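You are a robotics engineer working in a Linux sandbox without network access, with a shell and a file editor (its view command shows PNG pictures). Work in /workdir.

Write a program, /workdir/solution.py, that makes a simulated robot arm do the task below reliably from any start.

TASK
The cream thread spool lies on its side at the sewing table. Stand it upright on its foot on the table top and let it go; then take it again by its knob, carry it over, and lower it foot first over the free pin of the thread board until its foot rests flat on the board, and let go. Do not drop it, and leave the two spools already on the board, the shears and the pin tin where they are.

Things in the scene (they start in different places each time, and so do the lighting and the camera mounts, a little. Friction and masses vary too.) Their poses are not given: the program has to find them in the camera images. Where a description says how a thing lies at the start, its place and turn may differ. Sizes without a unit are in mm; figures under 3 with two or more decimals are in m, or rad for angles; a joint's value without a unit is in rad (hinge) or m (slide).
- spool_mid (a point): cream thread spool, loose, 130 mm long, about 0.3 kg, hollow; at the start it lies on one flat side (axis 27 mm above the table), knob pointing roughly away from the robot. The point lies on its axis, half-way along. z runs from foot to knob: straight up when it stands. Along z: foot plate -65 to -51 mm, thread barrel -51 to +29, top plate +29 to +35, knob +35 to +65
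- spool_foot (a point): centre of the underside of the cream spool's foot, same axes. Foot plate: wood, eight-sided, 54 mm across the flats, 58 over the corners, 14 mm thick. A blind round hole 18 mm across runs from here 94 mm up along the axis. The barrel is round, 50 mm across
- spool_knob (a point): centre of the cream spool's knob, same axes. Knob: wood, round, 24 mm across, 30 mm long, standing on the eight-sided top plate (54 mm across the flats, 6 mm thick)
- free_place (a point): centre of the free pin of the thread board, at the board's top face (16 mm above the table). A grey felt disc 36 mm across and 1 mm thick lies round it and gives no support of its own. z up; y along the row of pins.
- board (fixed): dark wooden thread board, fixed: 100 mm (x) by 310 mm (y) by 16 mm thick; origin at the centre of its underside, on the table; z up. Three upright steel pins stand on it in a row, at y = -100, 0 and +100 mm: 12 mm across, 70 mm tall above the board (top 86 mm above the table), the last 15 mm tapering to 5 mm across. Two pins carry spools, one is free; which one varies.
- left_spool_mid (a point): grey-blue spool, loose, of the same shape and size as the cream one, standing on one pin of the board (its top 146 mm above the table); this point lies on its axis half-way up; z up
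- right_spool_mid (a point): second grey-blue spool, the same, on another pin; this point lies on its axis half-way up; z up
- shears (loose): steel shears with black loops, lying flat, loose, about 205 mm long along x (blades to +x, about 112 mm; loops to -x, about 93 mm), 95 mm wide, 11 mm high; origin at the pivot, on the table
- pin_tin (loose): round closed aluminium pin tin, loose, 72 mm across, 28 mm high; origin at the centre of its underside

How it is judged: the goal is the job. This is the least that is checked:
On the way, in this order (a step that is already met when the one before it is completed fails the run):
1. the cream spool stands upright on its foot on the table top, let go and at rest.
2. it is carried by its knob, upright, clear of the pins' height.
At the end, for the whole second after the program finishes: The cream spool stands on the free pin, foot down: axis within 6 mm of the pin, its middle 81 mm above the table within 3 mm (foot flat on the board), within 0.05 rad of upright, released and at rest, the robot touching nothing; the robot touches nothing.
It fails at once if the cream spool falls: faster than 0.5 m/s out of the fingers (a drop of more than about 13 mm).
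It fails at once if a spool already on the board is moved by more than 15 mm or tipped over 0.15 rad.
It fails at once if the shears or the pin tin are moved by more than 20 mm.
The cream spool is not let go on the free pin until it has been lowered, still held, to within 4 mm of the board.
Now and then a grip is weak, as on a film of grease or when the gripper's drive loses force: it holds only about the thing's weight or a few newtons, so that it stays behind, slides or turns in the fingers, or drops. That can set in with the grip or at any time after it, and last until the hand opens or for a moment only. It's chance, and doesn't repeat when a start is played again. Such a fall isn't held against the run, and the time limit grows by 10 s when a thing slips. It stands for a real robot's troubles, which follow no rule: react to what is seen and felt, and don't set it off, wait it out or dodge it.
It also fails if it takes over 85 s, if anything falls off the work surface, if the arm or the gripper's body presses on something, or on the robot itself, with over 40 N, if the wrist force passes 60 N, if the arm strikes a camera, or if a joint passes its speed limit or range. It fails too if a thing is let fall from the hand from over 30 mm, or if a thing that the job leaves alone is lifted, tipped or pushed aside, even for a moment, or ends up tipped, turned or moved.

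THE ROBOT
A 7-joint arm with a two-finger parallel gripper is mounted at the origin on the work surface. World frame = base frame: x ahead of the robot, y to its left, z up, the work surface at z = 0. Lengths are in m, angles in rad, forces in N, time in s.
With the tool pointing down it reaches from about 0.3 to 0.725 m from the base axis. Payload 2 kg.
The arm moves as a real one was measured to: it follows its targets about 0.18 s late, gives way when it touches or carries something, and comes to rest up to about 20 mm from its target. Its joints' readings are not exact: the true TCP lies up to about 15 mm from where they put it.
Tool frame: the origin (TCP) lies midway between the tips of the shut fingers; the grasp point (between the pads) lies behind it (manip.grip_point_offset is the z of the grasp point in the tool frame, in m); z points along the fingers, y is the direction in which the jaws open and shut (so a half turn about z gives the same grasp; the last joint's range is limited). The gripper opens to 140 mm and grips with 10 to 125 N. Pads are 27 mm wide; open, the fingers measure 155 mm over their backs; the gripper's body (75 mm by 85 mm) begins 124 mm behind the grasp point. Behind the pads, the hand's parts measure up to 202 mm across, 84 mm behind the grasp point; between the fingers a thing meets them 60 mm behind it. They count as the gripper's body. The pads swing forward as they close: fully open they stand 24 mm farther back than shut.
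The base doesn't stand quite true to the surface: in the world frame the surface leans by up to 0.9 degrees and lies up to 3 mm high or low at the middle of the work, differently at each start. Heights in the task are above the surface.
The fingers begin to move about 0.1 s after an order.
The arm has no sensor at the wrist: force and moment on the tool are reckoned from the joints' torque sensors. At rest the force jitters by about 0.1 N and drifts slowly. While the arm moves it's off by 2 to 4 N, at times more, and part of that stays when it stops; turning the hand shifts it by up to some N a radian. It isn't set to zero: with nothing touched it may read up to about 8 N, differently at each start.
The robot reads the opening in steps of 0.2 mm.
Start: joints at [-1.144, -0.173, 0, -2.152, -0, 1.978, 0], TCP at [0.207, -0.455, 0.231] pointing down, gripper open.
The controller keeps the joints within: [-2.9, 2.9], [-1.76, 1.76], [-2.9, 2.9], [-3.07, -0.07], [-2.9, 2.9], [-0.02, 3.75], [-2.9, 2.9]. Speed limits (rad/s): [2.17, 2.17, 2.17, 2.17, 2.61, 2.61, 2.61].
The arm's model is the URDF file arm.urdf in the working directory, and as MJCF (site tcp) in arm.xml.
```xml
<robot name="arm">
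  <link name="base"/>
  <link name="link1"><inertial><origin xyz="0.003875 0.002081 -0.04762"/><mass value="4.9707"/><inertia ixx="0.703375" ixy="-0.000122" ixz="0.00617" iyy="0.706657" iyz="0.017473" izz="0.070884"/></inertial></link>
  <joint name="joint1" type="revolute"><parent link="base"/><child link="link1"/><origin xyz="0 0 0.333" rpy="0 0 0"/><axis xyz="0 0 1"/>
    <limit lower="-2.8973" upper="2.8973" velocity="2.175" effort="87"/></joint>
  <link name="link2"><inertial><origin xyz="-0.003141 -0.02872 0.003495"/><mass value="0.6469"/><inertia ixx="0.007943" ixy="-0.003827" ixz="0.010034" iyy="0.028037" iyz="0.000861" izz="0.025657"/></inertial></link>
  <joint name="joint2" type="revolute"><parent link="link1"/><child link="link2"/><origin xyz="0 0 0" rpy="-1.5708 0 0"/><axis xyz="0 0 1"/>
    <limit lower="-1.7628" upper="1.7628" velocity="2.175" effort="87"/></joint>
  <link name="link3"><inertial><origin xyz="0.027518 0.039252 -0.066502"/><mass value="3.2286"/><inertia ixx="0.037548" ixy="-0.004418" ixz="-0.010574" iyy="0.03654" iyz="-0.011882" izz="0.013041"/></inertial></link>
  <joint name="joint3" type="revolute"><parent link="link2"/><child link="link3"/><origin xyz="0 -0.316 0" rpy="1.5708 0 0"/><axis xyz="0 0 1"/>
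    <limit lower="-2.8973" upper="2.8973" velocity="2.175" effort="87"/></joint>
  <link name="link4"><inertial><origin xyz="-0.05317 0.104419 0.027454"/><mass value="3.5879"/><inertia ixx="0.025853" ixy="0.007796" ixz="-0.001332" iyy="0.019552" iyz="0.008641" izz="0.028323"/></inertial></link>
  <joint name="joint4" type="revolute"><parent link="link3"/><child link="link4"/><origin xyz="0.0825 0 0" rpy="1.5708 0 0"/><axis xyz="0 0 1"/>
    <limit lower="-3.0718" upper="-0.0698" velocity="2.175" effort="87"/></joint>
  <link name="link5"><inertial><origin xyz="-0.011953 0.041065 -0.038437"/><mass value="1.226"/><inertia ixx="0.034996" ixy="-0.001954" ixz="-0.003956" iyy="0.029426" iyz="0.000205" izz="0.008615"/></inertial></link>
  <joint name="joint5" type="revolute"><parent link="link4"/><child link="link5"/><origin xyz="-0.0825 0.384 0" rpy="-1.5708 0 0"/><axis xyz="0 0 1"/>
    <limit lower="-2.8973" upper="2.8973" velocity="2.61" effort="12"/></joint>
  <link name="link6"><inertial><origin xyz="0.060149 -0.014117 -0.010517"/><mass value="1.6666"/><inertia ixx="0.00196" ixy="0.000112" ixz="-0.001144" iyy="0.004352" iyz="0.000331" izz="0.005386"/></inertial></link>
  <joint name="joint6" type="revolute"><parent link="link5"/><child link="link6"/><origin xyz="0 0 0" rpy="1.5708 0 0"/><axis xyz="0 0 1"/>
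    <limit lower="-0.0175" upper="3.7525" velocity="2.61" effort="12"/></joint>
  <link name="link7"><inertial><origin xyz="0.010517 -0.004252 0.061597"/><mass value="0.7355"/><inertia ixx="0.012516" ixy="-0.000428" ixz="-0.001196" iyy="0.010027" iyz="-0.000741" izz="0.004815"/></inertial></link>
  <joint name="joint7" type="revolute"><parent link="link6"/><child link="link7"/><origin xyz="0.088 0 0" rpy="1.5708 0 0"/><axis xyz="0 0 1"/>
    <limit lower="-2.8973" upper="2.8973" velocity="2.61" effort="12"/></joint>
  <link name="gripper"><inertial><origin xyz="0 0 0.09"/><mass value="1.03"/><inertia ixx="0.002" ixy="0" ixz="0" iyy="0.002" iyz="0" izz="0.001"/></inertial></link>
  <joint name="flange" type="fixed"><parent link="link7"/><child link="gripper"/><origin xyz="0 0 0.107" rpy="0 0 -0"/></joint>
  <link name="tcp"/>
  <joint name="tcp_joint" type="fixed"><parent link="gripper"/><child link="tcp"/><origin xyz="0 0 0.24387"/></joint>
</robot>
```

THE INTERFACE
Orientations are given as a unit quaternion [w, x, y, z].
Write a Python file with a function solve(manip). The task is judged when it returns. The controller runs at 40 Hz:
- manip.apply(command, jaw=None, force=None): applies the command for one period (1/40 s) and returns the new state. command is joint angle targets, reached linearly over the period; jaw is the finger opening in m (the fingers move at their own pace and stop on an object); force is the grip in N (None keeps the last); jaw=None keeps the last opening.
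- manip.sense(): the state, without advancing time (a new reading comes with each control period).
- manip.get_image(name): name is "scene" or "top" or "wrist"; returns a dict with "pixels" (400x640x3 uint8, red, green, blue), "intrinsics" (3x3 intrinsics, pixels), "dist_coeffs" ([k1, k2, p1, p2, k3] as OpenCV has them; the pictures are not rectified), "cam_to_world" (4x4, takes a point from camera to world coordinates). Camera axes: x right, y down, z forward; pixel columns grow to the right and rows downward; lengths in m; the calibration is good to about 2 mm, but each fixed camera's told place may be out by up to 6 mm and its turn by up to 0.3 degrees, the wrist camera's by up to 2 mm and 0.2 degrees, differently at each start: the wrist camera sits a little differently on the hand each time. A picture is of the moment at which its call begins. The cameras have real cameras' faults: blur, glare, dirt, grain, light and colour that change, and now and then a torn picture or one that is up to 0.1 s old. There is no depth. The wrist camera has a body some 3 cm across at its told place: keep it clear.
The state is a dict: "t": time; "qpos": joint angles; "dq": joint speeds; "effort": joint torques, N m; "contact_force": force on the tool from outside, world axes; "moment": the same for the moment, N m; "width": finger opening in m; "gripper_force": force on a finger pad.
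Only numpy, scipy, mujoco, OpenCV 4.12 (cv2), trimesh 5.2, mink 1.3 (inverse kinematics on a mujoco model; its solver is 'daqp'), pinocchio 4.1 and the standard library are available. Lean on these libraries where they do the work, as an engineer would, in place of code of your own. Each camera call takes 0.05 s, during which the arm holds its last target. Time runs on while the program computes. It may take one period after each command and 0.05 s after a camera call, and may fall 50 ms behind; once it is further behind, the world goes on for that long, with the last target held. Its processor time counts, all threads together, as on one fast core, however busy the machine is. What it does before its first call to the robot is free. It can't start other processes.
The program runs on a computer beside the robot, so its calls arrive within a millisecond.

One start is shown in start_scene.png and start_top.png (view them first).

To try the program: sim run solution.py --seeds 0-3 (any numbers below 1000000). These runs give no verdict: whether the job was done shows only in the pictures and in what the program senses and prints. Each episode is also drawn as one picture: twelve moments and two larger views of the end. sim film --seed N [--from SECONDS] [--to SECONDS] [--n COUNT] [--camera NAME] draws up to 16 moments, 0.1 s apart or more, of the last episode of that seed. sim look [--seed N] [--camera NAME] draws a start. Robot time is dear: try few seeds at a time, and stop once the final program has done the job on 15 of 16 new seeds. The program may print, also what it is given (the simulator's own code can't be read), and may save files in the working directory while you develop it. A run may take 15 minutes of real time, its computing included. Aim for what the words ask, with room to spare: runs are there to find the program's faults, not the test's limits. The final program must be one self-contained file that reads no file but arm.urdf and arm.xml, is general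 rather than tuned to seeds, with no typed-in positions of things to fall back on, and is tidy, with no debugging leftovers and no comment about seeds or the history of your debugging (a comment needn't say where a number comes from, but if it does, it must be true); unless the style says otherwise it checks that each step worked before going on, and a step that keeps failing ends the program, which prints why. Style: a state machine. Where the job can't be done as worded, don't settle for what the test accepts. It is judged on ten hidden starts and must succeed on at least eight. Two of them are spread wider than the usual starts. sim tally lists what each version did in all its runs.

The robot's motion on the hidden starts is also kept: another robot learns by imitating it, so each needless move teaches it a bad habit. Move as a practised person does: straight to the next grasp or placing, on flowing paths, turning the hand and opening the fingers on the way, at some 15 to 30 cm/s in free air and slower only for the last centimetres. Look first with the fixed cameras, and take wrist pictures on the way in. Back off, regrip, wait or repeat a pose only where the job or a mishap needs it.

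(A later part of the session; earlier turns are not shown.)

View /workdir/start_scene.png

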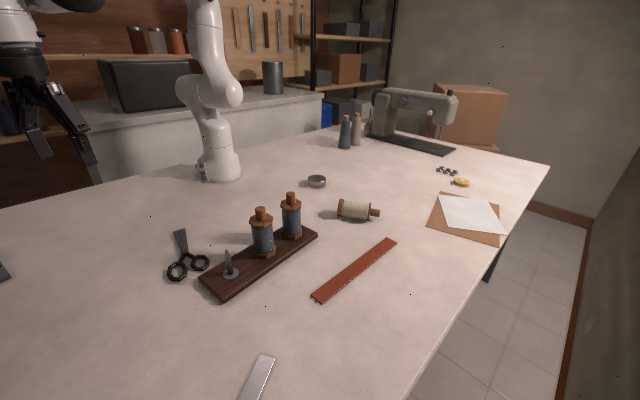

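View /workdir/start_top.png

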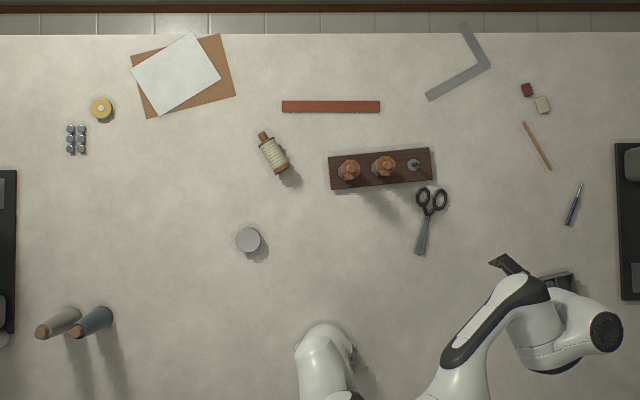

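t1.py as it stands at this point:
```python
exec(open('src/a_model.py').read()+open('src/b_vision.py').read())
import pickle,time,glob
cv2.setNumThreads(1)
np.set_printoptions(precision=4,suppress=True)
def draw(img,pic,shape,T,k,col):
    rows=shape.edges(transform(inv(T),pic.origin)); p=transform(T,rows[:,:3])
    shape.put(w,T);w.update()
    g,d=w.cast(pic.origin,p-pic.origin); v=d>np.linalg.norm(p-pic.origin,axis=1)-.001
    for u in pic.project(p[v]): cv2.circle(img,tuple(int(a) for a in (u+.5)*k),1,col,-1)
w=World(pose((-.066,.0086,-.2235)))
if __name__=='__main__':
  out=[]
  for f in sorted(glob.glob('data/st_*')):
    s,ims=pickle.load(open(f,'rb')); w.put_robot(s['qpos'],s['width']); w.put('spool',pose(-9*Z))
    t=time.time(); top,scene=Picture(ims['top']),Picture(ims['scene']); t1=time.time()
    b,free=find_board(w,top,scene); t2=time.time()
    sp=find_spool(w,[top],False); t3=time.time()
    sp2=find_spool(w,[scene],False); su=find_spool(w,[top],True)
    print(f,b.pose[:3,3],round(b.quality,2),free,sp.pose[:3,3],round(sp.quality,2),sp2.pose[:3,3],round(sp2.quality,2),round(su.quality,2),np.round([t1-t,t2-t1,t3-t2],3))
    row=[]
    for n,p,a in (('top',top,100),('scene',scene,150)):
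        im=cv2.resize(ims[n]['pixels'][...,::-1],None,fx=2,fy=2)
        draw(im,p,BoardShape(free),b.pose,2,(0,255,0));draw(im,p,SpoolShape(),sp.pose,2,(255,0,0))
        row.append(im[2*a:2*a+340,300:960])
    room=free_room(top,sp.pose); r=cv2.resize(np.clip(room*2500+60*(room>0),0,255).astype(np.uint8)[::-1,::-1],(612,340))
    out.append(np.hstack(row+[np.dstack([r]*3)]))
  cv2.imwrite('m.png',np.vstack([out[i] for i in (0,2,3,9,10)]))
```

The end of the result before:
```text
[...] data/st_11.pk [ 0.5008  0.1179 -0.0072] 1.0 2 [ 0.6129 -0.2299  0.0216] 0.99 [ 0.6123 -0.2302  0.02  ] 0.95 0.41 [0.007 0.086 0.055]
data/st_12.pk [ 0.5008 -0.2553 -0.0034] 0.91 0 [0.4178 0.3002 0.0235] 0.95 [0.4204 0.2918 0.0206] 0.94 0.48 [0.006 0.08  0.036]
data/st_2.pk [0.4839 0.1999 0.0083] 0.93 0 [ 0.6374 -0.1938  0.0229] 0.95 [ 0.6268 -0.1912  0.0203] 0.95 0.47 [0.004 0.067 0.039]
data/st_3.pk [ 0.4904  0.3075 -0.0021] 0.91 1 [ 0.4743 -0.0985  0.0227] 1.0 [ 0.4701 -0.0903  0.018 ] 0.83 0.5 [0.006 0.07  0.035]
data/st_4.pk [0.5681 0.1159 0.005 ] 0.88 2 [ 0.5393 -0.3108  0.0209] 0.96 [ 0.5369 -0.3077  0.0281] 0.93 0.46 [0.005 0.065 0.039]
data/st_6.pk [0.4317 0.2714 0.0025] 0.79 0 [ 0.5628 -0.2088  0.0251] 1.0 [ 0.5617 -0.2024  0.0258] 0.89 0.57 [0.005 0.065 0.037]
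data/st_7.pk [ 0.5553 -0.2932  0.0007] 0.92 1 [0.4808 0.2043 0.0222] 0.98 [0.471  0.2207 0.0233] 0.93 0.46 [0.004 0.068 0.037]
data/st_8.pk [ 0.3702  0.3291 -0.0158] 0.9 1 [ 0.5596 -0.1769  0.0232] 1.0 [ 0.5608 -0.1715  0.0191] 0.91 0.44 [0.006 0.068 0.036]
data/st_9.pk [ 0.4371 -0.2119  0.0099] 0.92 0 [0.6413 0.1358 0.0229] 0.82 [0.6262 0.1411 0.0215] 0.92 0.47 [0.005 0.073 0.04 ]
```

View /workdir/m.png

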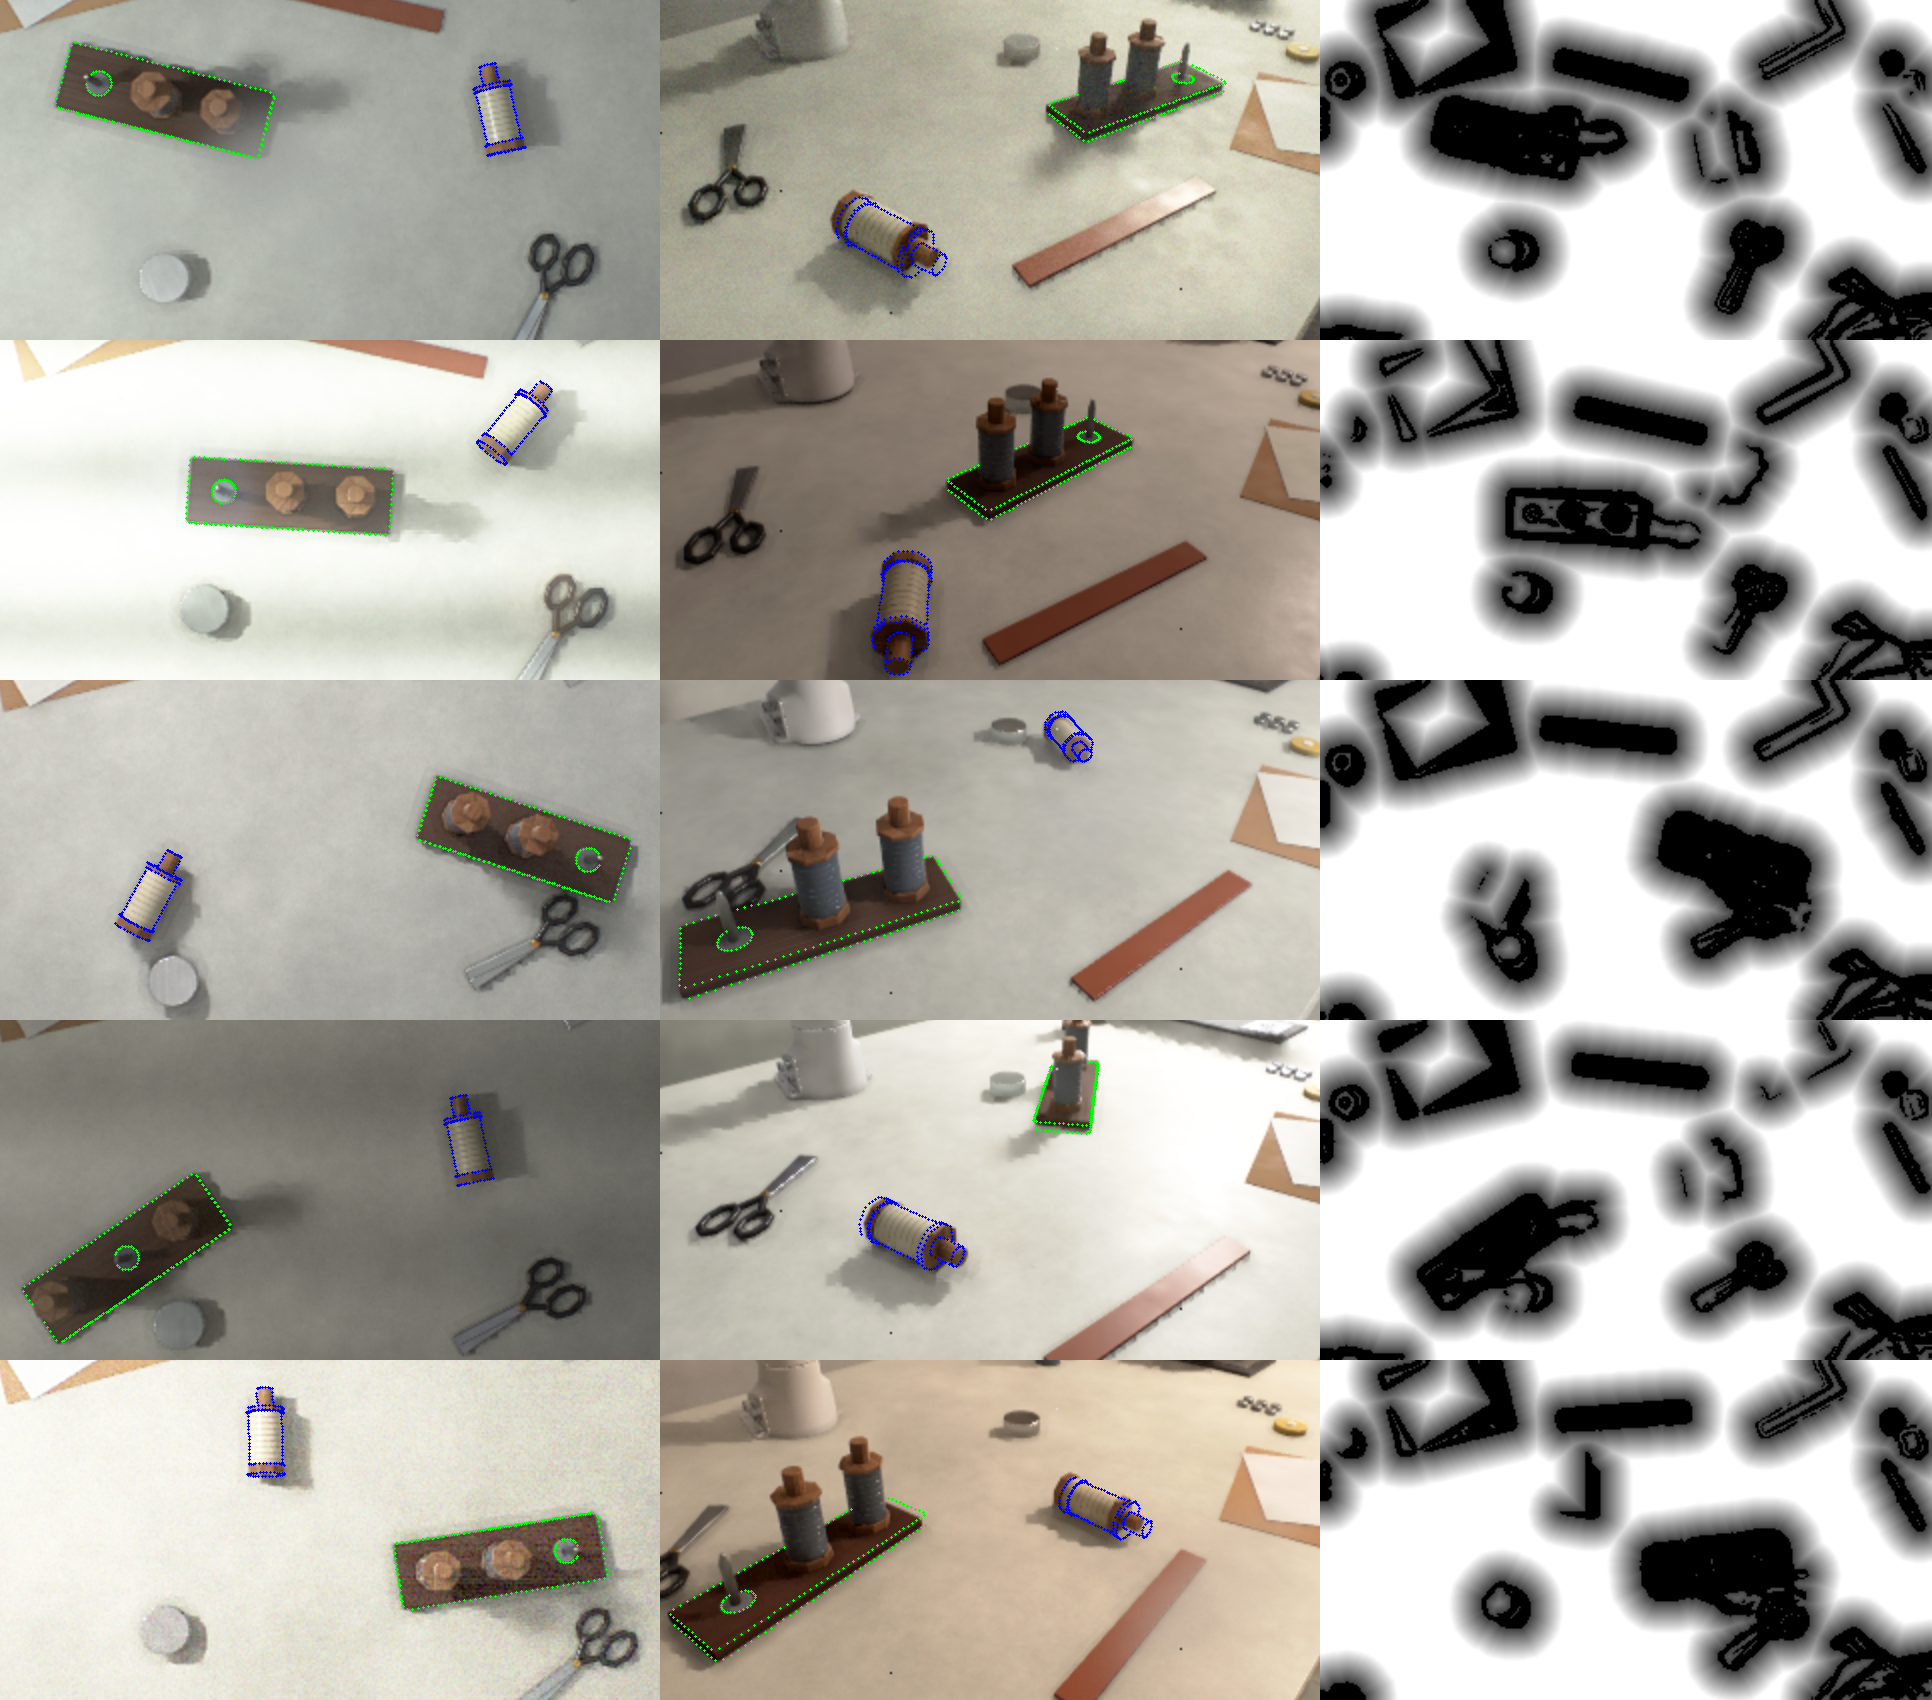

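```bash
cd /workdir; cat > ikp.py <<'E'
class IK:
    def __init__(s):
        s.model=mujoco.MjModel.from_xml_path('arm.xml'); s.c=mink.Configuration(s.model)
        s.t=mink.FrameTask('tcp','site',1.0,0.3,lm_damping=0.05); s.p=mink.PostureTask(s.model,[0,0,.003,0,.001,0,0]); s.p.set_target(np.zeros(7))
        s.l=[mink.ConfigurationLimit(s.model,min_distance_from_limits=0.1)]
    def __call__(s,T,q,n=30):
        s.c.update(q); s.t.set_target(mink.SE3.from_matrix(T))
        for i in range(n):
            v=mink.solve_ik(s.c,[s.t,s.p],1.0,'daqp',1e-4,limits=s.l); s.c.integrate_inplace(v,1.0)
            if abs(v).max()<1e-3: break
        return s.c.q, np.linalg.norm(s.t.compute_error(s.c)),i
def grip(a): return pose((0,0,-.008))@pose(rotvec=(np.pi/2+a)*Y)@pose(rotvec=np.pi*Z)@pose(.014*Z)
E
cat > t2.py <<'E'
exec(open('src/a_model.py').read()+open('ikp.py').read())
import time
np.set_printoptions(precision=2,suppress=True,linewidth=150)
ik=IK(); q0=np.array([0,.3,0,-2,0,2.3,0.])
print(lying(.5,0,0)@grip(.5))
for r in (.45,.55,.62,.68,.72):
  for a in (10,20,30,40):
    t=time.time();q,e,i=ik(lying(r,0,0)@grip(np.radians(a)),q0); q2,e2,i2=ik(standing(r,0,0)@grip(np.radians(a)),q0)
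    print(r,a,q,round(e,3),'|',q2,round(e2,3),ik.c.data.body('link6').xpos,i,i2,round(time.time()-t,4))
E
python t2.py
cat src/a_model.py ikp.py > probe2.py; cat >> probe2.py <<'E'
import pickle
def solve(manip):
    ik=IK(); s=manip.sense(); q=np.array(s['qpos']); log=[]; ims=[]
    def go(T,dur,hold,jaw=None,pics=0):
        nonlocal q
        q1=ik(T,q,100)[0]; n=int(dur*40)
        for k in range(1,n+int(hold*40)+1):
            u=min(1,k/n); c=q+(q1-q)*(3*u*u-2*u**3); log.append((c,manip.apply(c,jaw=jaw)))
            if pics and k%pics==0: ims.append((manip.sense(),manip.get_image('wrist')))
        q=q1; ims.append((manip.sense(),manip.get_image('wrist')))
    G=shifted(lying(.567,-.212,.2)@grip(.5),.07*Z)
    go(G,2.5,1.2,.085,10)
    go(shifted(G,.005*X),.2,.7,.05); go(shifted(G,.005*Y),.2,.7,.024); go(shifted(G,-.02*Z),.7,.7,0.0)
    go(shifted(standing(.62,-.22,-.3)@grip(.5),.1*Z),2.0,1.2,.05)
    pickle.dump((log,ims),open('data/id.pk','wb'))
E
sim run probe2.py --seeds 0; python -c "import matplotlib"
```

```text
[[ 0.88  0.   -0.48  0.49]
 [ 0.   -1.    0.    0.  ]
 [-0.48 -0.   -0.88  0.01]
 [ 0.    0.    0.    1.  ]]
0.45 10 [ 0.    0.13 -0.   -2.39 -0.    2.34  0.  ] 0.0 | [ 0.   -0.11 -0.   -2.97 -0.    3.65 -0.  ] 0.62 [ 0.23 -0.    0.31] 2 3 0.0027
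0.45 20 [ 0.    0.27 -0.   -2.17 -0.    2.1   0.  ] 0.0 | [ 0.   -0.06 -0.   -2.97 -0.    3.65  0.  ] 0.485 [ 0.23 -0.    0.3 ] 2 4 0.0018
0.45 30 [ 0.    0.44 -0.   -1.94 -0.    1.86 -0.  ] 0.0 | [ 0.   -0.02 -0.   -2.97 -0.    3.65  0.  ] 0.351 [ 0.23 -0.    0.29] 2 4 0.0017
0.45 40 [ 0.    0.63  0.   -1.69 -0.    1.61 -0.  ] 0.0 | [ 0.    0.02 -0.   -2.97 -0.    3.65  0.  ] 0.218 [ 0.23 -0.    0.28] 3 4 0.0019
0.55 10 [ 0.    0.37 -0.   -2.02 -0.    2.21  0.  ] 0.0 | [ 0.   -0.04 -0.   -2.87 -0.    3.65 -0.  ] 0.583 [ 0.27 -0.    0.31] 2 6 0.0019
0.55 20 [ 0.    0.53 -0.   -1.76 -0.    1.94  0.  ] 0.0 | [ 0.    0.02 -0.   -2.85 -0.    3.65 -0.  ] 0.444 [ 0.27 -0.    0.3 ] 2 5 0.0017
0.55 30 [ 0.    0.73  0.   -1.45 -0.    1.65 -0.  ] 0.0 | [ 0.    0.07 -0.   -2.84 -0.    3.65 -0.  ] 0.304 [ 0.27 -0.    0.29] 3 5 0.0019
0.55 40 [ 0.    0.99  0.   -1.03 -0.    1.33 -0.  ] 0.0 | [ 0.    0.11 -0.   -2.83 -0.    3.65  0.  ] 0.164 [ 0.27 -0.    0.28] 4 4 0.0019
0.62 10 [ 0.    0.56 -0.   -1.71 -0.    2.1   0.  ] 0.0 | [ 0.    0.2  -0.   -2.61 -0.    3.65  0.  ] 0.564 [ 0.35 -0.    0.29] 2 6 0.0019
0.62 20 [ 0.    0.75  0.   -1.38 -0.    1.78 -0.  ] 0.0 | [ 0.    0.23 -0.   -2.61 -0.    3.65  0.  ] 0.418 [ 0.34 -0.    0.28] 3 5 0.0019
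0.62 30 [ 0.    1.05  0.   -0.87 -0.    1.4  -0.  ] 0.0 | [ 0.    0.26 -0.   -2.62 -0.    3.65  0.  ] 0.272 [ 0.34 -0.    0.27] 5 4 0.002
0.62 40 [-0.    1.36  0.   -0.37 -0.    1.04  0.  ] 0.041 | [ 0.    0.28 -0.   -2.63 -0.    3.65  0.  ] 0.127 [ 0.34 -0.    0.26] 29 4 0.0053
0.68 10 [ 0.    0.75  0.   -1.39 -0.    1.96  0.  ] 0.0 | [ 0.    0.38 -0.   -2.4  -0.    3.65  0.  ] 0.53 [ 0.41 -0.    0.26] 3 5 0.002
0.68 20 [ 0.    1.04  0.   -0.86 -0.    1.55 -0.  ] 0.0 | [ 0.    0.39 -0.   -2.41 -0.    3.65  0.  ] 0.381 [ 0.4  -0.    0.26] 5 5 0.0022
0.68 30 [-0.    1.25  0.   -0.52 -0.    1.25  0.  ] 0.043 | [ 0.    0.4  -0.   -2.43 -0.    3.65  0.  ] 0.234 [ 0.39 -0.    0.25] 29 4 0.0054
0.68 40 [-0.    0.63  0.   -1.67 -0.    1.67  0.  ] 0.216 | [ 0.    0.41 -0.   -2.45 -0.    3.65  0.  ] 0.087 [0.39 0.   0.24] 29 3 0.0054
0.72 10 [ 0.    0.91  0.   -1.09 -0.    1.83 -0.  ] 0.0 | [ 0.    0.5  -0.   -2.26 -0.    3.65  0.  ] 0.499 [ 0.45 -0.    0.25] 4 5 0.0022
0.72 20 [-0.    1.05  0.   -0.85 -0.    1.56  0.  ] 0.037 | [ 0.    0.5  -0.   -2.28 -0.    3.65  0.  ] 0.351 [ 0.44 -0.    0.24] 29 5 0.0054
0.72 30 [-0.    0.69  0.   -1.53 -0.    1.74  0.  ] 0.175 | [ 0.    0.5  -0.   -2.31 -0.    3.65  0.  ] 0.203 [ 0.43 -0.    0.23] 29 4 0.0053
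0.72 40 [-0.    0.52  0.   -1.85 -0.    1.79  0.  ] 0.292 | [ 0.    0.5  -0.   -2.33 -0.    3.65  0.  ] 0.056 [ 0.42 -0.    0.23] 29 3 0.0051
seed 0: ran (12.35 s)
  peaks (forces smoothed over 0.04 s; joint_speed as a share of its limit): {'wrist_N': 21.42, 'joint_speed': 0.68}
seed 0 drawn, picture: /workdir/pics/film_15_0.png
1 run
Traceback (most recent call last):
  File "<string>", line 1, in <module>
    import matplotlib
ModuleNotFoundError: No module named 'matplotlib'
```

View /workdir/pics/film_15_0.png

```bash
cd /workdir; cat > t3.py <<'E'
from t1 import *
np.set_printoptions(precision=1,suppress=True,linewidth=170)
log,ims=pickle.load(open('data/id.pk','rb'))
def fk(q):
    w.data.qpos[:]=q;w.update();return w.data.site_xpos[0].copy()
for c,s in log[::6]: print('%.2f'%s['t'],(s['qpos']-c)*1000,s['dq']*100,(fk(s['qpos'])-fk(c))*1000,s['contact_force'],'%.4f %.1f'%(s['width'],s['gripper_force']))
out=[]
for s,im in ims:
    w.put_robot(s['qpos'],s['width']); p=Picture(im); t=time.time(); f=fit(w,[p],SpoolShape(),lying(.567,-.212,.2),LYING_SIGMA,(10,6,3,2))
    print('%.2f'%s['t'],f.pose[:3,3]*1000,np.degrees(minus(f.pose,lying(.567,-.212,.2))[3:]),round(f.quality,2),round(time.time()-t,3))
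    o=cv2.resize(im['pixels'][...,::-1],None,fx=2,fy=2); draw(o,p,SpoolShape(),f.pose,2,(255,0,0))
    v,u=np.mgrid[0:400,0:640]; d=np.stack([(u-p.K[0,2])/p.K[0,0],(v-p.K[1,2])/p.K[1,1],u*0+1],-1).reshape(-1,3)@p.pose[:3,:3].T
    g,_=w.cast(p.origin,d); m=np.isnan(w.colours[g,0]).reshape(400,640).astype(np.uint8)
    cv2.drawContours(o,[c*2 for c in cv2.findContours(m,cv2.RETR_LIST,1)[0]],-1,(0,0,255),1)
    out.append(o[240:720,320:960])
cv2.imwrite('m.png',np.vstack([np.hstack([out[i] for i in r]) for r in ((0,7,14),(15,16,17))]))
E
python t3.py
```

View /workdir/m.png

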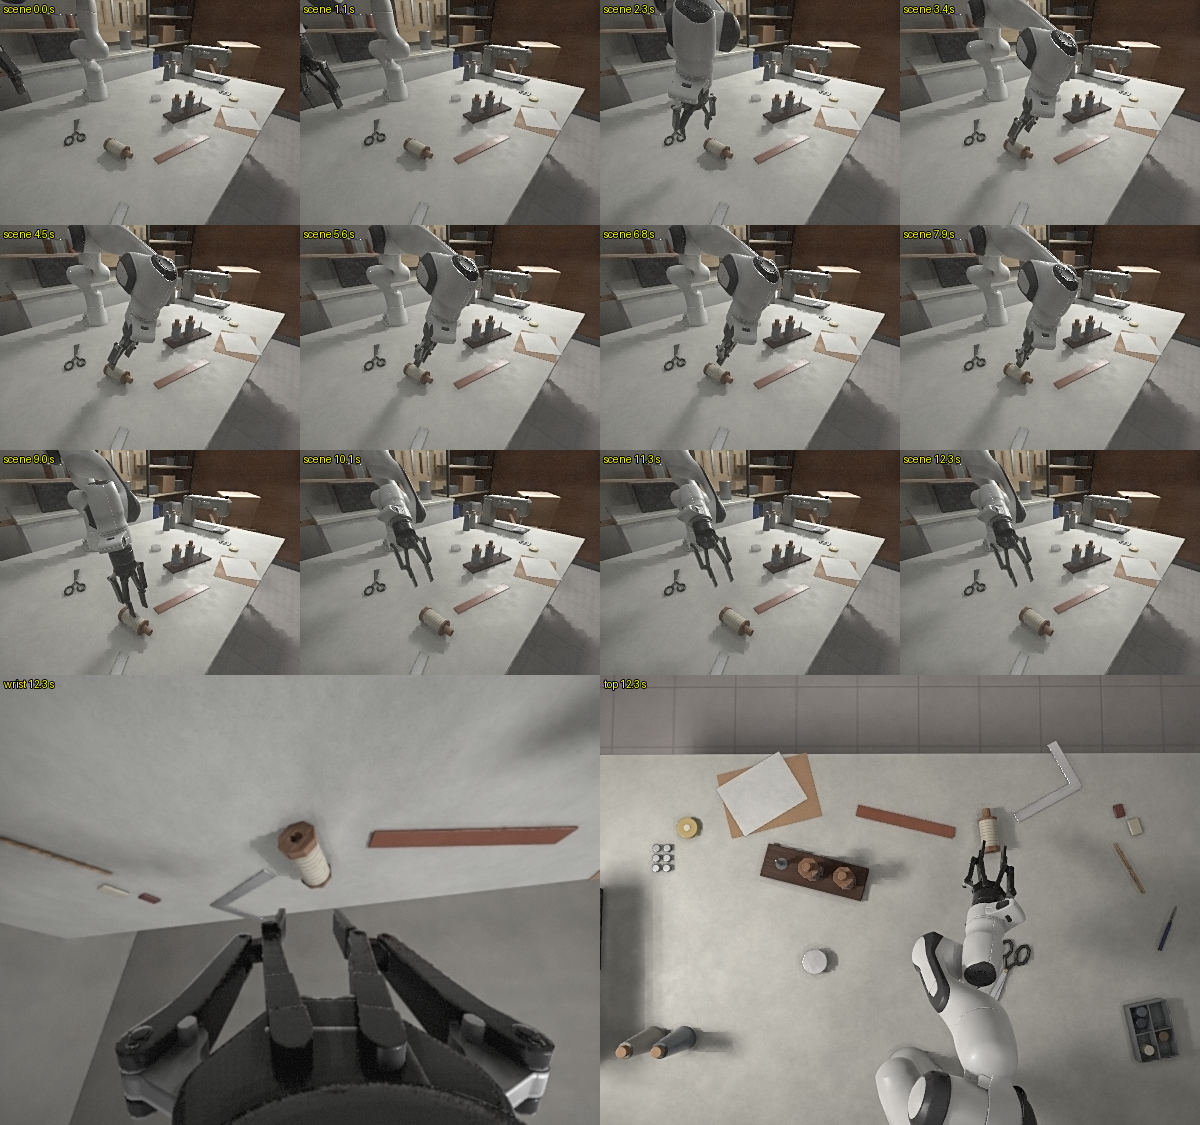

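```text
0.03 [-0.2 -0.3 -0.  -0.3  0.1  0.2  0.1] [-0.   0.   0.   0.1 -0.1  0.   0. ] [-0.1 -0.   0. ] [ 2.1  1.9 -3. ] 0.1400 0.0
0.17 [-12.5 -12.7  -0.1 -13.1   3.    6.5   5.7] [ 0.2  0.6 -0.  -0.1  0.   0.1  0. ] [-5.8 -0.5  0.8] [ 1.9  2.  -3. ] 0.1239 0.0
0.38 [-29.9 -36.7  -0.2 -43.    9.9  21.2  18.7] [11.1  5.   0.5  0.1 -0.1 -0.2  0.1] [-14.2   1.1   0.1] [ 0.2  0.3 -2.2] 0.0851 0.0
0.53 [-50.7 -69.6   0.1 -83.2  20.1  43.3  35.3] [20.3 12.9  0.1  8.9  0.   0.  -7. ] [-23.6   2.6   0.1] [-1.1  0.5 -4. ] 0.0849 0.0
0.72 [ -55.7  -85.5    1.4 -104.2   27.5   61.4   45.4] [25.2 24.4  0.9 22.6 -5.4 -9.  -8.1] [-24.1   2.1   0.7] [ 0.   2.2 -4.2] 0.0849 0.0
0.93 [ -58.3  -91.5    1.4 -111.4   28.4   64.2   44.5] [ 38.1  37.4   0.7  37.3  -8.6 -19.1 -17.1] [-25.9   1.    1.9] [-0.5  1.6 -3.3] 0.0849 0.0
1.07 [ -77.5 -111.2    2.2 -133.7   33.8   77.5   59.8] [ 35.5  37.    0.   35.8  -8.8 -17.9 -18.2] [-33.8  -3.8   4.6] [-0.9  1.6 -2.9] 0.0849 0.0
1.27 [ -71.6 -106.7    2.2 -130.4   32.9   74.9   56.4] [ 42.3  43.6   1.   41.5  -8.4 -17.2  -7.3] [-31.2  -5.2   5.2] [ 0.3  1.2 -1.1] 0.0849 0.0
1.43 [ -90.7 -125.4    2.8 -151.8   37.3   86.7   67.6] [ 43.   44.5  -0.   43.8 -10.4 -23.1 -23.7] [-38.4 -12.3   8.5] [-2.2  2.5 -3.2] 0.0849 0.0
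1.62 [ -79.1 -114.4    3.1 -142.7   35.6   82.8   67.1] [ 41.9  44.1   0.6  41.8 -10.4 -18.8 -15. ] [-32.  -12.6   7.9] [-0.9  2.2 -2.6] 0.0849 0.0
1.82 [ -69.2 -103.2    3.5 -132.9   32.8   76.2   57.6] [ 48.1  49.6   1.2  49.4 -11.4 -25.2 -22.7] [-27.  -12.2   6.9] [-1.4 -0.  -2.3] 0.0849 0.0
1.98 [ -78.1 -112.3    3.6 -144.4   35.3   83.8   69.2] [ 39.9  42.4   0.5  41.6 -10.3 -21.2 -20.4] [-28.1 -17.8   8.7] [-1.5  1.7 -2.8] 0.0849 0.0
2.17 [ -61.4  -94.3    3.8 -126.8   31.5   73.5   59. ] [ 41.1  41.6  -0.3  39.9  -8.6 -17.4  -8.7] [-20.9 -13.6   6.1] [-2.3  2.2 -4.2] 0.0849 0.0
2.33 [ -65.3  -97.5    3.5 -131.4   32.1   76.5   63.3] [ 34.8  37.3   0.3  37.5  -8.7 -19.8 -19.4] [-20.6 -17.    6.9] [-4.1 -0.1 -2.3] 0.0849 0.0
2.52 [ -44.9  -75.3    3.3 -109.3   27.5   65.5   55.6] [ 28.6  30.4   0.1  29.8  -7.5 -13.7 -10.4] [-13.7  -9.8   2.7] [-2.9 -0.8 -2.5] 0.0849 0.0
2.73 [-27.6 -54.7   3.  -87.7  23.   54.2  44.3] [ 23.2  25.7   0.5  26.4  -5.9 -13.2 -11.5] [-8.9 -3.1 -1.2] [-3.4 -1.2 -3.2] 0.0849 0.0
2.88 [-17.7 -42.    2.9 -74.4  20.2  48.6  41.7] [14.2 16.9  0.1 17.7 -3.9 -8.6 -7.7] [-6.   0.8 -3.8] [-3.4 -1.3 -2.3] 0.0849 0.0
3.08 [ -0.9 -19.5   2.8 -49.6  15.6  37.1  31.4] [ 4.4  7.4 -0.   8.5 -1.4 -3.6 -2.8] [-1.8  7.9 -7.9] [-1.5 -0.1 -2.5] 0.0849 0.0
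3.23 [  1.  -13.6   2.8 -41.3  14.5  33.6  27.8] [ 0.   1.3 -0.1  3.1 -1.1 -1.9 -1.8] [-0.7  8.3 -8.5] [-2.  -1.1 -2.3] 0.0849 0.0
3.42 [  1.  -13.2   2.8 -37.6  13.9  31.1  26.1] [ 0.  -0.  -0.   1.  -0.  -0.6 -0.3] [-0.1  7.9 -7.4] [-2.4 -0.6 -2.7] 0.0849 0.0
3.62 [  0.9 -13.3   2.8 -37.1  13.9  30.7  25.9] [-0.  -0.1  0.1  0.  -0.   0.   0. ] [ 0.   7.8 -7.2] [-2.7 -0.1 -2.7] 0.0849 0.0
3.77 [  1.  -13.2   2.7 -37.   13.9  30.7  25.9] [ 0.1  0.1 -0.1  0.1 -0.   0.1  0.1] [-0.   7.8 -7.2] [-2.8 -0.2 -2.8] 0.0849 0.0
3.98 [  0.9 -13.2   2.7 -37.   13.9  30.6  25.9] [-0.  0.  0. -0.  0. -0.  0.] [-0.   7.8 -7.1] [-2.6 -0.4 -2.6] 0.0849 0.0
4.12 [  0.9 -13.3   2.7 -37.   13.9  30.6  25.9] [-0.  -0.  -0.1  0.  -0.1 -0.  -0. ] [-0.   7.8 -7.1] [-2.8 -0.2 -2.6] 0.0849 0.0
4.33 [  0.9 -13.3   2.8 -37.   13.9  30.7  25.9] [ 0.  -0.   0.  -0.  -0.1 -0.  -0. ] [ 0.   7.8 -7.1] [-2.8 -0.2 -2.9] 0.0849 0.0
4.53 [ -0.3 -20.1   3.7 -48.7  13.2  35.5  26.6] [ 0.  -0.  -0.1  0.1  0.   0.1 -0. ] [-1.6  7.8 -7.1] [-2.8  0.  -2.6] 0.0849 0.0
4.67 [ -3.  -32.2   5.6 -68.5  11.6  42.6  27.5] [-0.   5.  -0.  10.2  0.1 -5.5 -1.1] [-4.5  7.6 -6.7] [-3.5  0.3 -3.2] 0.0564 0.0
4.83 [ -3.  -22.9   5.6 -51.4  11.6  35.2  26.1] [-0.   5.5  0.   8.9 -0.1 -2.9 -0.7] [-2.2  6.9 -6.2] [-3.6  0.2 -2.8] 0.0500 0.0
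4.97 [ -3.  -17.    5.6 -42.9  11.6  32.8  25.7] [-0.   2.6 -0.   3.1  0.  -0.8 -0. ] [-1.   6.6 -6.9] [-3.9  0.2 -3.1] 0.0500 0.0
5.12 [ -3.  -14.8   5.6 -40.2  11.6  32.   25.6] [ 0.   0.7 -0.   1.   0.1 -0.4 -0. ] [-0.6  6.5 -7.3] [-4.2  0.1 -2.7] 0.0500 0.0
5.28 [ -3.  -14.4   5.6 -39.4  11.7  31.6  25.6] [-0.  -0.1  0.   0.3 -0.1 -0.2  0. ] [-0.5  6.5 -7.2] [-4.1 -0.  -2.4] 0.0500 0.0
5.47 [ -4.3  -6.    5.4 -24.5  11.   25.7  22.9] [ 0.   0.  -0.   0.1 -0.  -0.  -0.1] [ 1.1  4.8 -7. ] [-4.   0.1 -2.6] 0.0500 0.0
5.62 [-6.9 12.2  5.   6.5  9.7 13.7 17.4] [ 0.5  0.  -0.   0.  -0.  -0.  -0. ] [ 4.6  1.5 -7. ] [-4.   0.1 -2.7] 0.0247 0.0
5.78 [-5.3 12.2  5.   6.6  9.7 13.7 17.4] [ 1.3  0.1  0.1  0.1 -0.  -0.   0.1] [ 4.9  2.4 -7. ] [-3.6 -0.4 -2.4] 0.0240 0.0
5.92 [-3.9 12.2  5.   6.6  9.7 13.8 17.4] [ 0.4 -0.  -0.  -0.1  0.   0.  -0. ] [ 5.2  3.2 -7. ] [-3.3 -0.5 -2.7] 0.0240 0.0
6.08 [-3.8 12.2  5.   6.6  9.7 13.7 17.3] [-0.   0.1  0.1  0.  -0.   0.  -0. ] [ 5.2  3.2 -7. ] [-3.5 -0.7 -2.7] 0.0240 0.0
6.22 [-3.8 12.2  5.   6.6  9.7 13.7 17.4] [ 0.   0.  -0.1  0.   0.  -0.   0. ] [ 5.2  3.2 -7. ] [-3.4 -0.7 -3. ] 0.0240 0.0
6.42 [-3.6 11.4  5.2  6.9  9.7 12.6 17.4] [-0.  0. -0. -0. -0.  0. -0.] [ 5.2  3.4 -6.4] [-3.4 -0.7 -3. ] 0.0240 0.0
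6.58 [-2.6  6.4  6.   9.2  9.8  5.1 17.6] [ 0.  -0.   0.  -0.2  0.   0.   0. ] [ 5.2  4.5 -2.2] [-3.3 -0.6 -2.8] 0.0004 0.0
6.72 [-1.2 -0.3  7.3 11.  10.1 -6.1 17.8] [-0.   1.8  0.1 -1.5 -0.   0.1  0. ] [4.3 6.3 3. ] [-2.3 -0.1 -2.2] 0.0000 0.0
6.88 [  0.1  -1.8   8.4  12.4  10.3 -16.5  18. ] [ 0.1  5.2 -0.2 -0.8 -0.  -0.1  0. ] [2.2 8.2 5.1] [-3.1  0.8 -2. ] 0.0000 0.0
7.03 [  0.9   3.3   7.7  13.2  10.4 -19.5  18.1] [ 0.   5.8 -1.4 -0.5  0.1  3.8  0. ] [0.2 8.7 2.7] [-3.3  0.3 -2.2] 0.0000 0.0
7.17 [  0.9  10.3   6.   13.   10.4 -14.5  18.1] [-0.   3.1 -0.8 -0.   0.   2.1  0. ] [-0.3  7.8 -1.9] [-3.8  1.3 -1.3] 0.0000 0.0
7.33 [  0.8  12.2   5.5  12.9  10.4 -13.3  18.1] [ 0.  -0.2  0.1  0.1 -0.1  0.1 -0. ] [-0.5  7.5 -3.1] [-3.2  1.4 -1.2] 0.0000 0.0
7.47 [  0.9  12.2   5.5  12.9  10.4 -13.1  18.2] [ 0.   0.1 -0.1  0.  -0.  -0.  -0. ] [-0.4  7.6 -3.1] [-3.1  1.2 -1.8] 0.0000 0.0
7.62 [  0.9  12.2   5.5  12.9  10.4 -13.1  18.1] [ 0.   0.  -0.  -0.1  0.1 -0.  -0.1] [-0.4  7.6 -3.1] [-3.1  1.4 -1.6] 0.0000 0.0
7.83 [  1.3  12.5   5.1  13.6  10.3 -14.   18. ] [ 0.   0.   0.1 -0.1 -0.1 -0.1  0. ] [-0.5  7.5 -3. ] [-3.   1.4 -1.6] 0.0000 0.0
7.97 [ 21.6  24.8 -12.4  42.5   6.  -57.2  12.8] [-0.3  0.3 -0.1 -0.3 -0.5  3.7 -0.3] [-5.8  7.7  3. ] [-3.7  2.7 -0.4] 0.0161 0.6
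8.12 [  64.    52.6  -52.4  101.9   -4.3 -131.     0.8] [-8.  -4.3  1.4 -9.4 -3.4 18.3  0.1] [-13.2   4.   11. ] [-5.5  2.3  8.5] 0.0496 4.9
8.28 [ 100.3   72.7  -90.7  166.   -20.1 -224.6  -16.8] [-34.  -25.4  28.4 -35.6   0.5  43.5  -0.1] [-24.8  -5.6  21.6] [-9.4  2.4 14.4] 0.0500 7.5
8.43 [ 122.1   75.5 -110.4  212.5  -38.2 -303.4  -34.8] [-50.2 -38.6  43.  -62.9   0.3  95.4   8.5] [-33.1 -14.6  28.4] [-11.1   0.7  17.4] 0.0500 8.3
8.57 [ 135.6   73.9 -123.8  243.2  -50.2 -344.6  -41.9] [-61.7 -41.6  52.  -81.7  11.8 134.3  13.8] [-31.5 -22.6  25.7] [-10.6  -0.1  17.1] 0.0500 9.0
8.72 [ 142.    78.8 -131.   259.8  -50.1 -348.8  -46.9] [-68.7 -37.4  59.3 -94.7  15.9 159.3  15.9] [-20.2 -24.5  13.2] [-8.9 -0.9 14.5] 0.0500 9.4
8.88 [ 144.4   92.4 -132.3  263.9  -47.  -332.3  -50.1] [ -70.6  -30.1   62.8 -104.3   18.   175.6   16.9] [ -5.3 -20.   -4.3] [-6.9 -0.1  4.5] 0.0500 3.2
9.03 [ 144.5  117.2 -129.5  255.7  -44.3 -297.9  -51.7] [ -69.   -22.6   62.1 -106.1   15.4  173.4   17.1] [  9.9  -9.9 -25.3] [-5.6 -2.1 -5.2] 0.0500 0.2
9.18 [ 139.8  139.7 -122.   240.   -43.7 -259.5  -52.3] [ -67.7  -29.7   60.4 -100.5   13.4  159.8   15.9] [ 23.2   0.9 -39.4] [-2.5  1.  -6.9] 0.0500 0.0
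9.32 [ 125.8  138.2 -109.2  216.7  -41.8 -223.7  -51.6] [-64.4 -40.6  55.4 -93.9  13.5 137.9  14.4] [ 33.4   5.2 -37.1] [-0.8  1.9 -6.2] 0.0500 0.0
9.47 [ 104.3  118.5  -91.9  180.6  -37.  -183.3  -48.1] [-55.  -39.5  46.9 -84.3  12.1 116.3  13.2] [ 36.2   5.5 -28.4] [ 0.2  0.  -7.5] 0.0500 0.0
9.62 [  78.2   94.2  -70.5  132.7  -30.8 -129.9  -42.1] [-42.  -30.5  35.7 -67.9   9.2  90.4  10.5] [ 31.1   5.1 -20.7] [-0.1  1.  -6.6] 0.0500 0.0
9.78 [ 46.5  68.5 -44.1  76.4 -24.  -63.6 -34.1] [-26.8 -20.3  22.5 -44.9   5.5  55.5   7. ] [ 19.9   4.4 -14. ] [-0.6 -0.7 -6.8] 0.0500 0.0
9.93 [ 20.1  45.7 -22.2  30.  -18.8 -12.  -26.3] [ -9.1 -10.3   7.5 -17.6   1.8  14.8   3.6] [ 8.5  3.7 -9.6] [ 0.3 -0.3 -4.6] 0.0500 0.0
10.07 [ 14.3  36.7 -16.9  18.2 -16.8  -5.  -23. ] [-0.7 -2.5  1.3 -1.3  1.1  0.1  0.9] [ 5.   3.9 -9.2] [-0.1 -0.6 -5.2] 0.0500 0.0
10.22 [ 14.2  35.3 -15.9  18.  -15.8  -5.  -22.7] [ 0.  -0.   0.1 -0.   0.2 -0.1 -0.1] [ 5.1  4.  -8.6] [ 0.3 -0.4 -5.1] 0.0500 0.0
10.38 [ 14.   35.3 -15.9  18.  -15.8  -5.1 -22.7] [-0.2 -0.1  0.  -0.   0.1  0.   0. ] [ 5.1  3.9 -8.6] [ 0.4 -0.5 -5.1] 0.0500 0.0
10.53 [ 13.9  35.3 -15.9  18.  -15.8  -5.  -22.7] [-0.  -0.  -0.   0.  -0.1  0.2 -0. ] [ 5.1  3.8 -8.6] [ 0.3 -0.4 -5.3] 0.0500 0.0
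10.68 [ 13.9  35.3 -15.9  18.  -15.8  -5.1 -22.7] [ 0.1 -0.  -0.   0.   0.1 -0.1 -0. ] [ 5.1  3.8 -8.6] [ 0.2 -0.2 -5.2] 0.0500 0.0
10.82 [ 13.8  35.3 -15.9  18.  -15.7  -5.  -22.7] [ 0.   0.   0.   0.1 -0.  -0.1  0. ] [ 5.1  3.8 -8.6] [ 0.3 -0.4 -5.2] 0.0500 0.0
10.97 [ 13.9  35.3 -15.9  18.  -15.8  -5.  -22.7] [-0.  -0.1 -0.1 -0.  -0.   0.  -0. ] [ 5.1  3.8 -8.6] [ 0.3 -0.6 -5.2] 0.0500 0.0
0.25 [ 569.3 -226.8   18.4] [-0.1  0.6 -0.6] 0.64 0.012
0.55 [ 569.5 -226.4   18.9] [-0.1  0.6 -0.4] 0.64 0.012
0.85 [ 570.7 -226.1   18.7] [-0.1  0.5 -0.2] 0.63 0.011
1.15 [ 572.1 -225.4   18.1] [-0.   0.3 -0.5] 0.62 0.012
1.45 [ 572.3 -226.    19.8] [-0.1  0.3 -0.7] 0.81 0.011
1.75 [ 567. -212.   27.] [0. 0. 0.] 0.0 0.003
2.05 [ 567. -212.   27.] [0. 0. 0.] 0.0 0.003
2.35 [ 567. -212.   27.] [0. 0. 0.] 0.0 0.002
2.65 [ 571.8 -223.9   27.3] [-0.  -0.   0.3] 0.96 0.01
2.95 [ 572.6 -223.2   31.6] [ 0.  -0.  -1.1] 0.84 0.01
3.25 [ 573.1 -222.5   33.3] [ 0.  -0.  -0.4] 0.81 0.01
3.55 [ 572.8 -222.6   32.7] [ 0.  -0.  -0.8] 0.82 0.011
3.85 [ 573.  -222.5   33.2] [ 0.  -0.  -0.7] 0.9 0.01
4.15 [ 572.6 -222.3   32.2] [ 0.  -0.  -0.3] 0.78 0.01
4.40 [ 572.4 -222.5   31.9] [ 0.   0.  -0.5] 0.87 0.011
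5.35 [ 571.8 -223.6   29.7] [ 0.   0.  -2.1] 0.8 0.01
6.30 [ 573.  -223.3   33. ] [ 0.   0.  -1.6] 0.86 0.01
7.75 [ 573.4 -222.2   33.9] [ 0.  -0.1 -0.4] 0.89 0.011
11.00 [ 579.3 -228.3   29.5] [ 0.  -0.1 -8.7] 0.06 0.012
```

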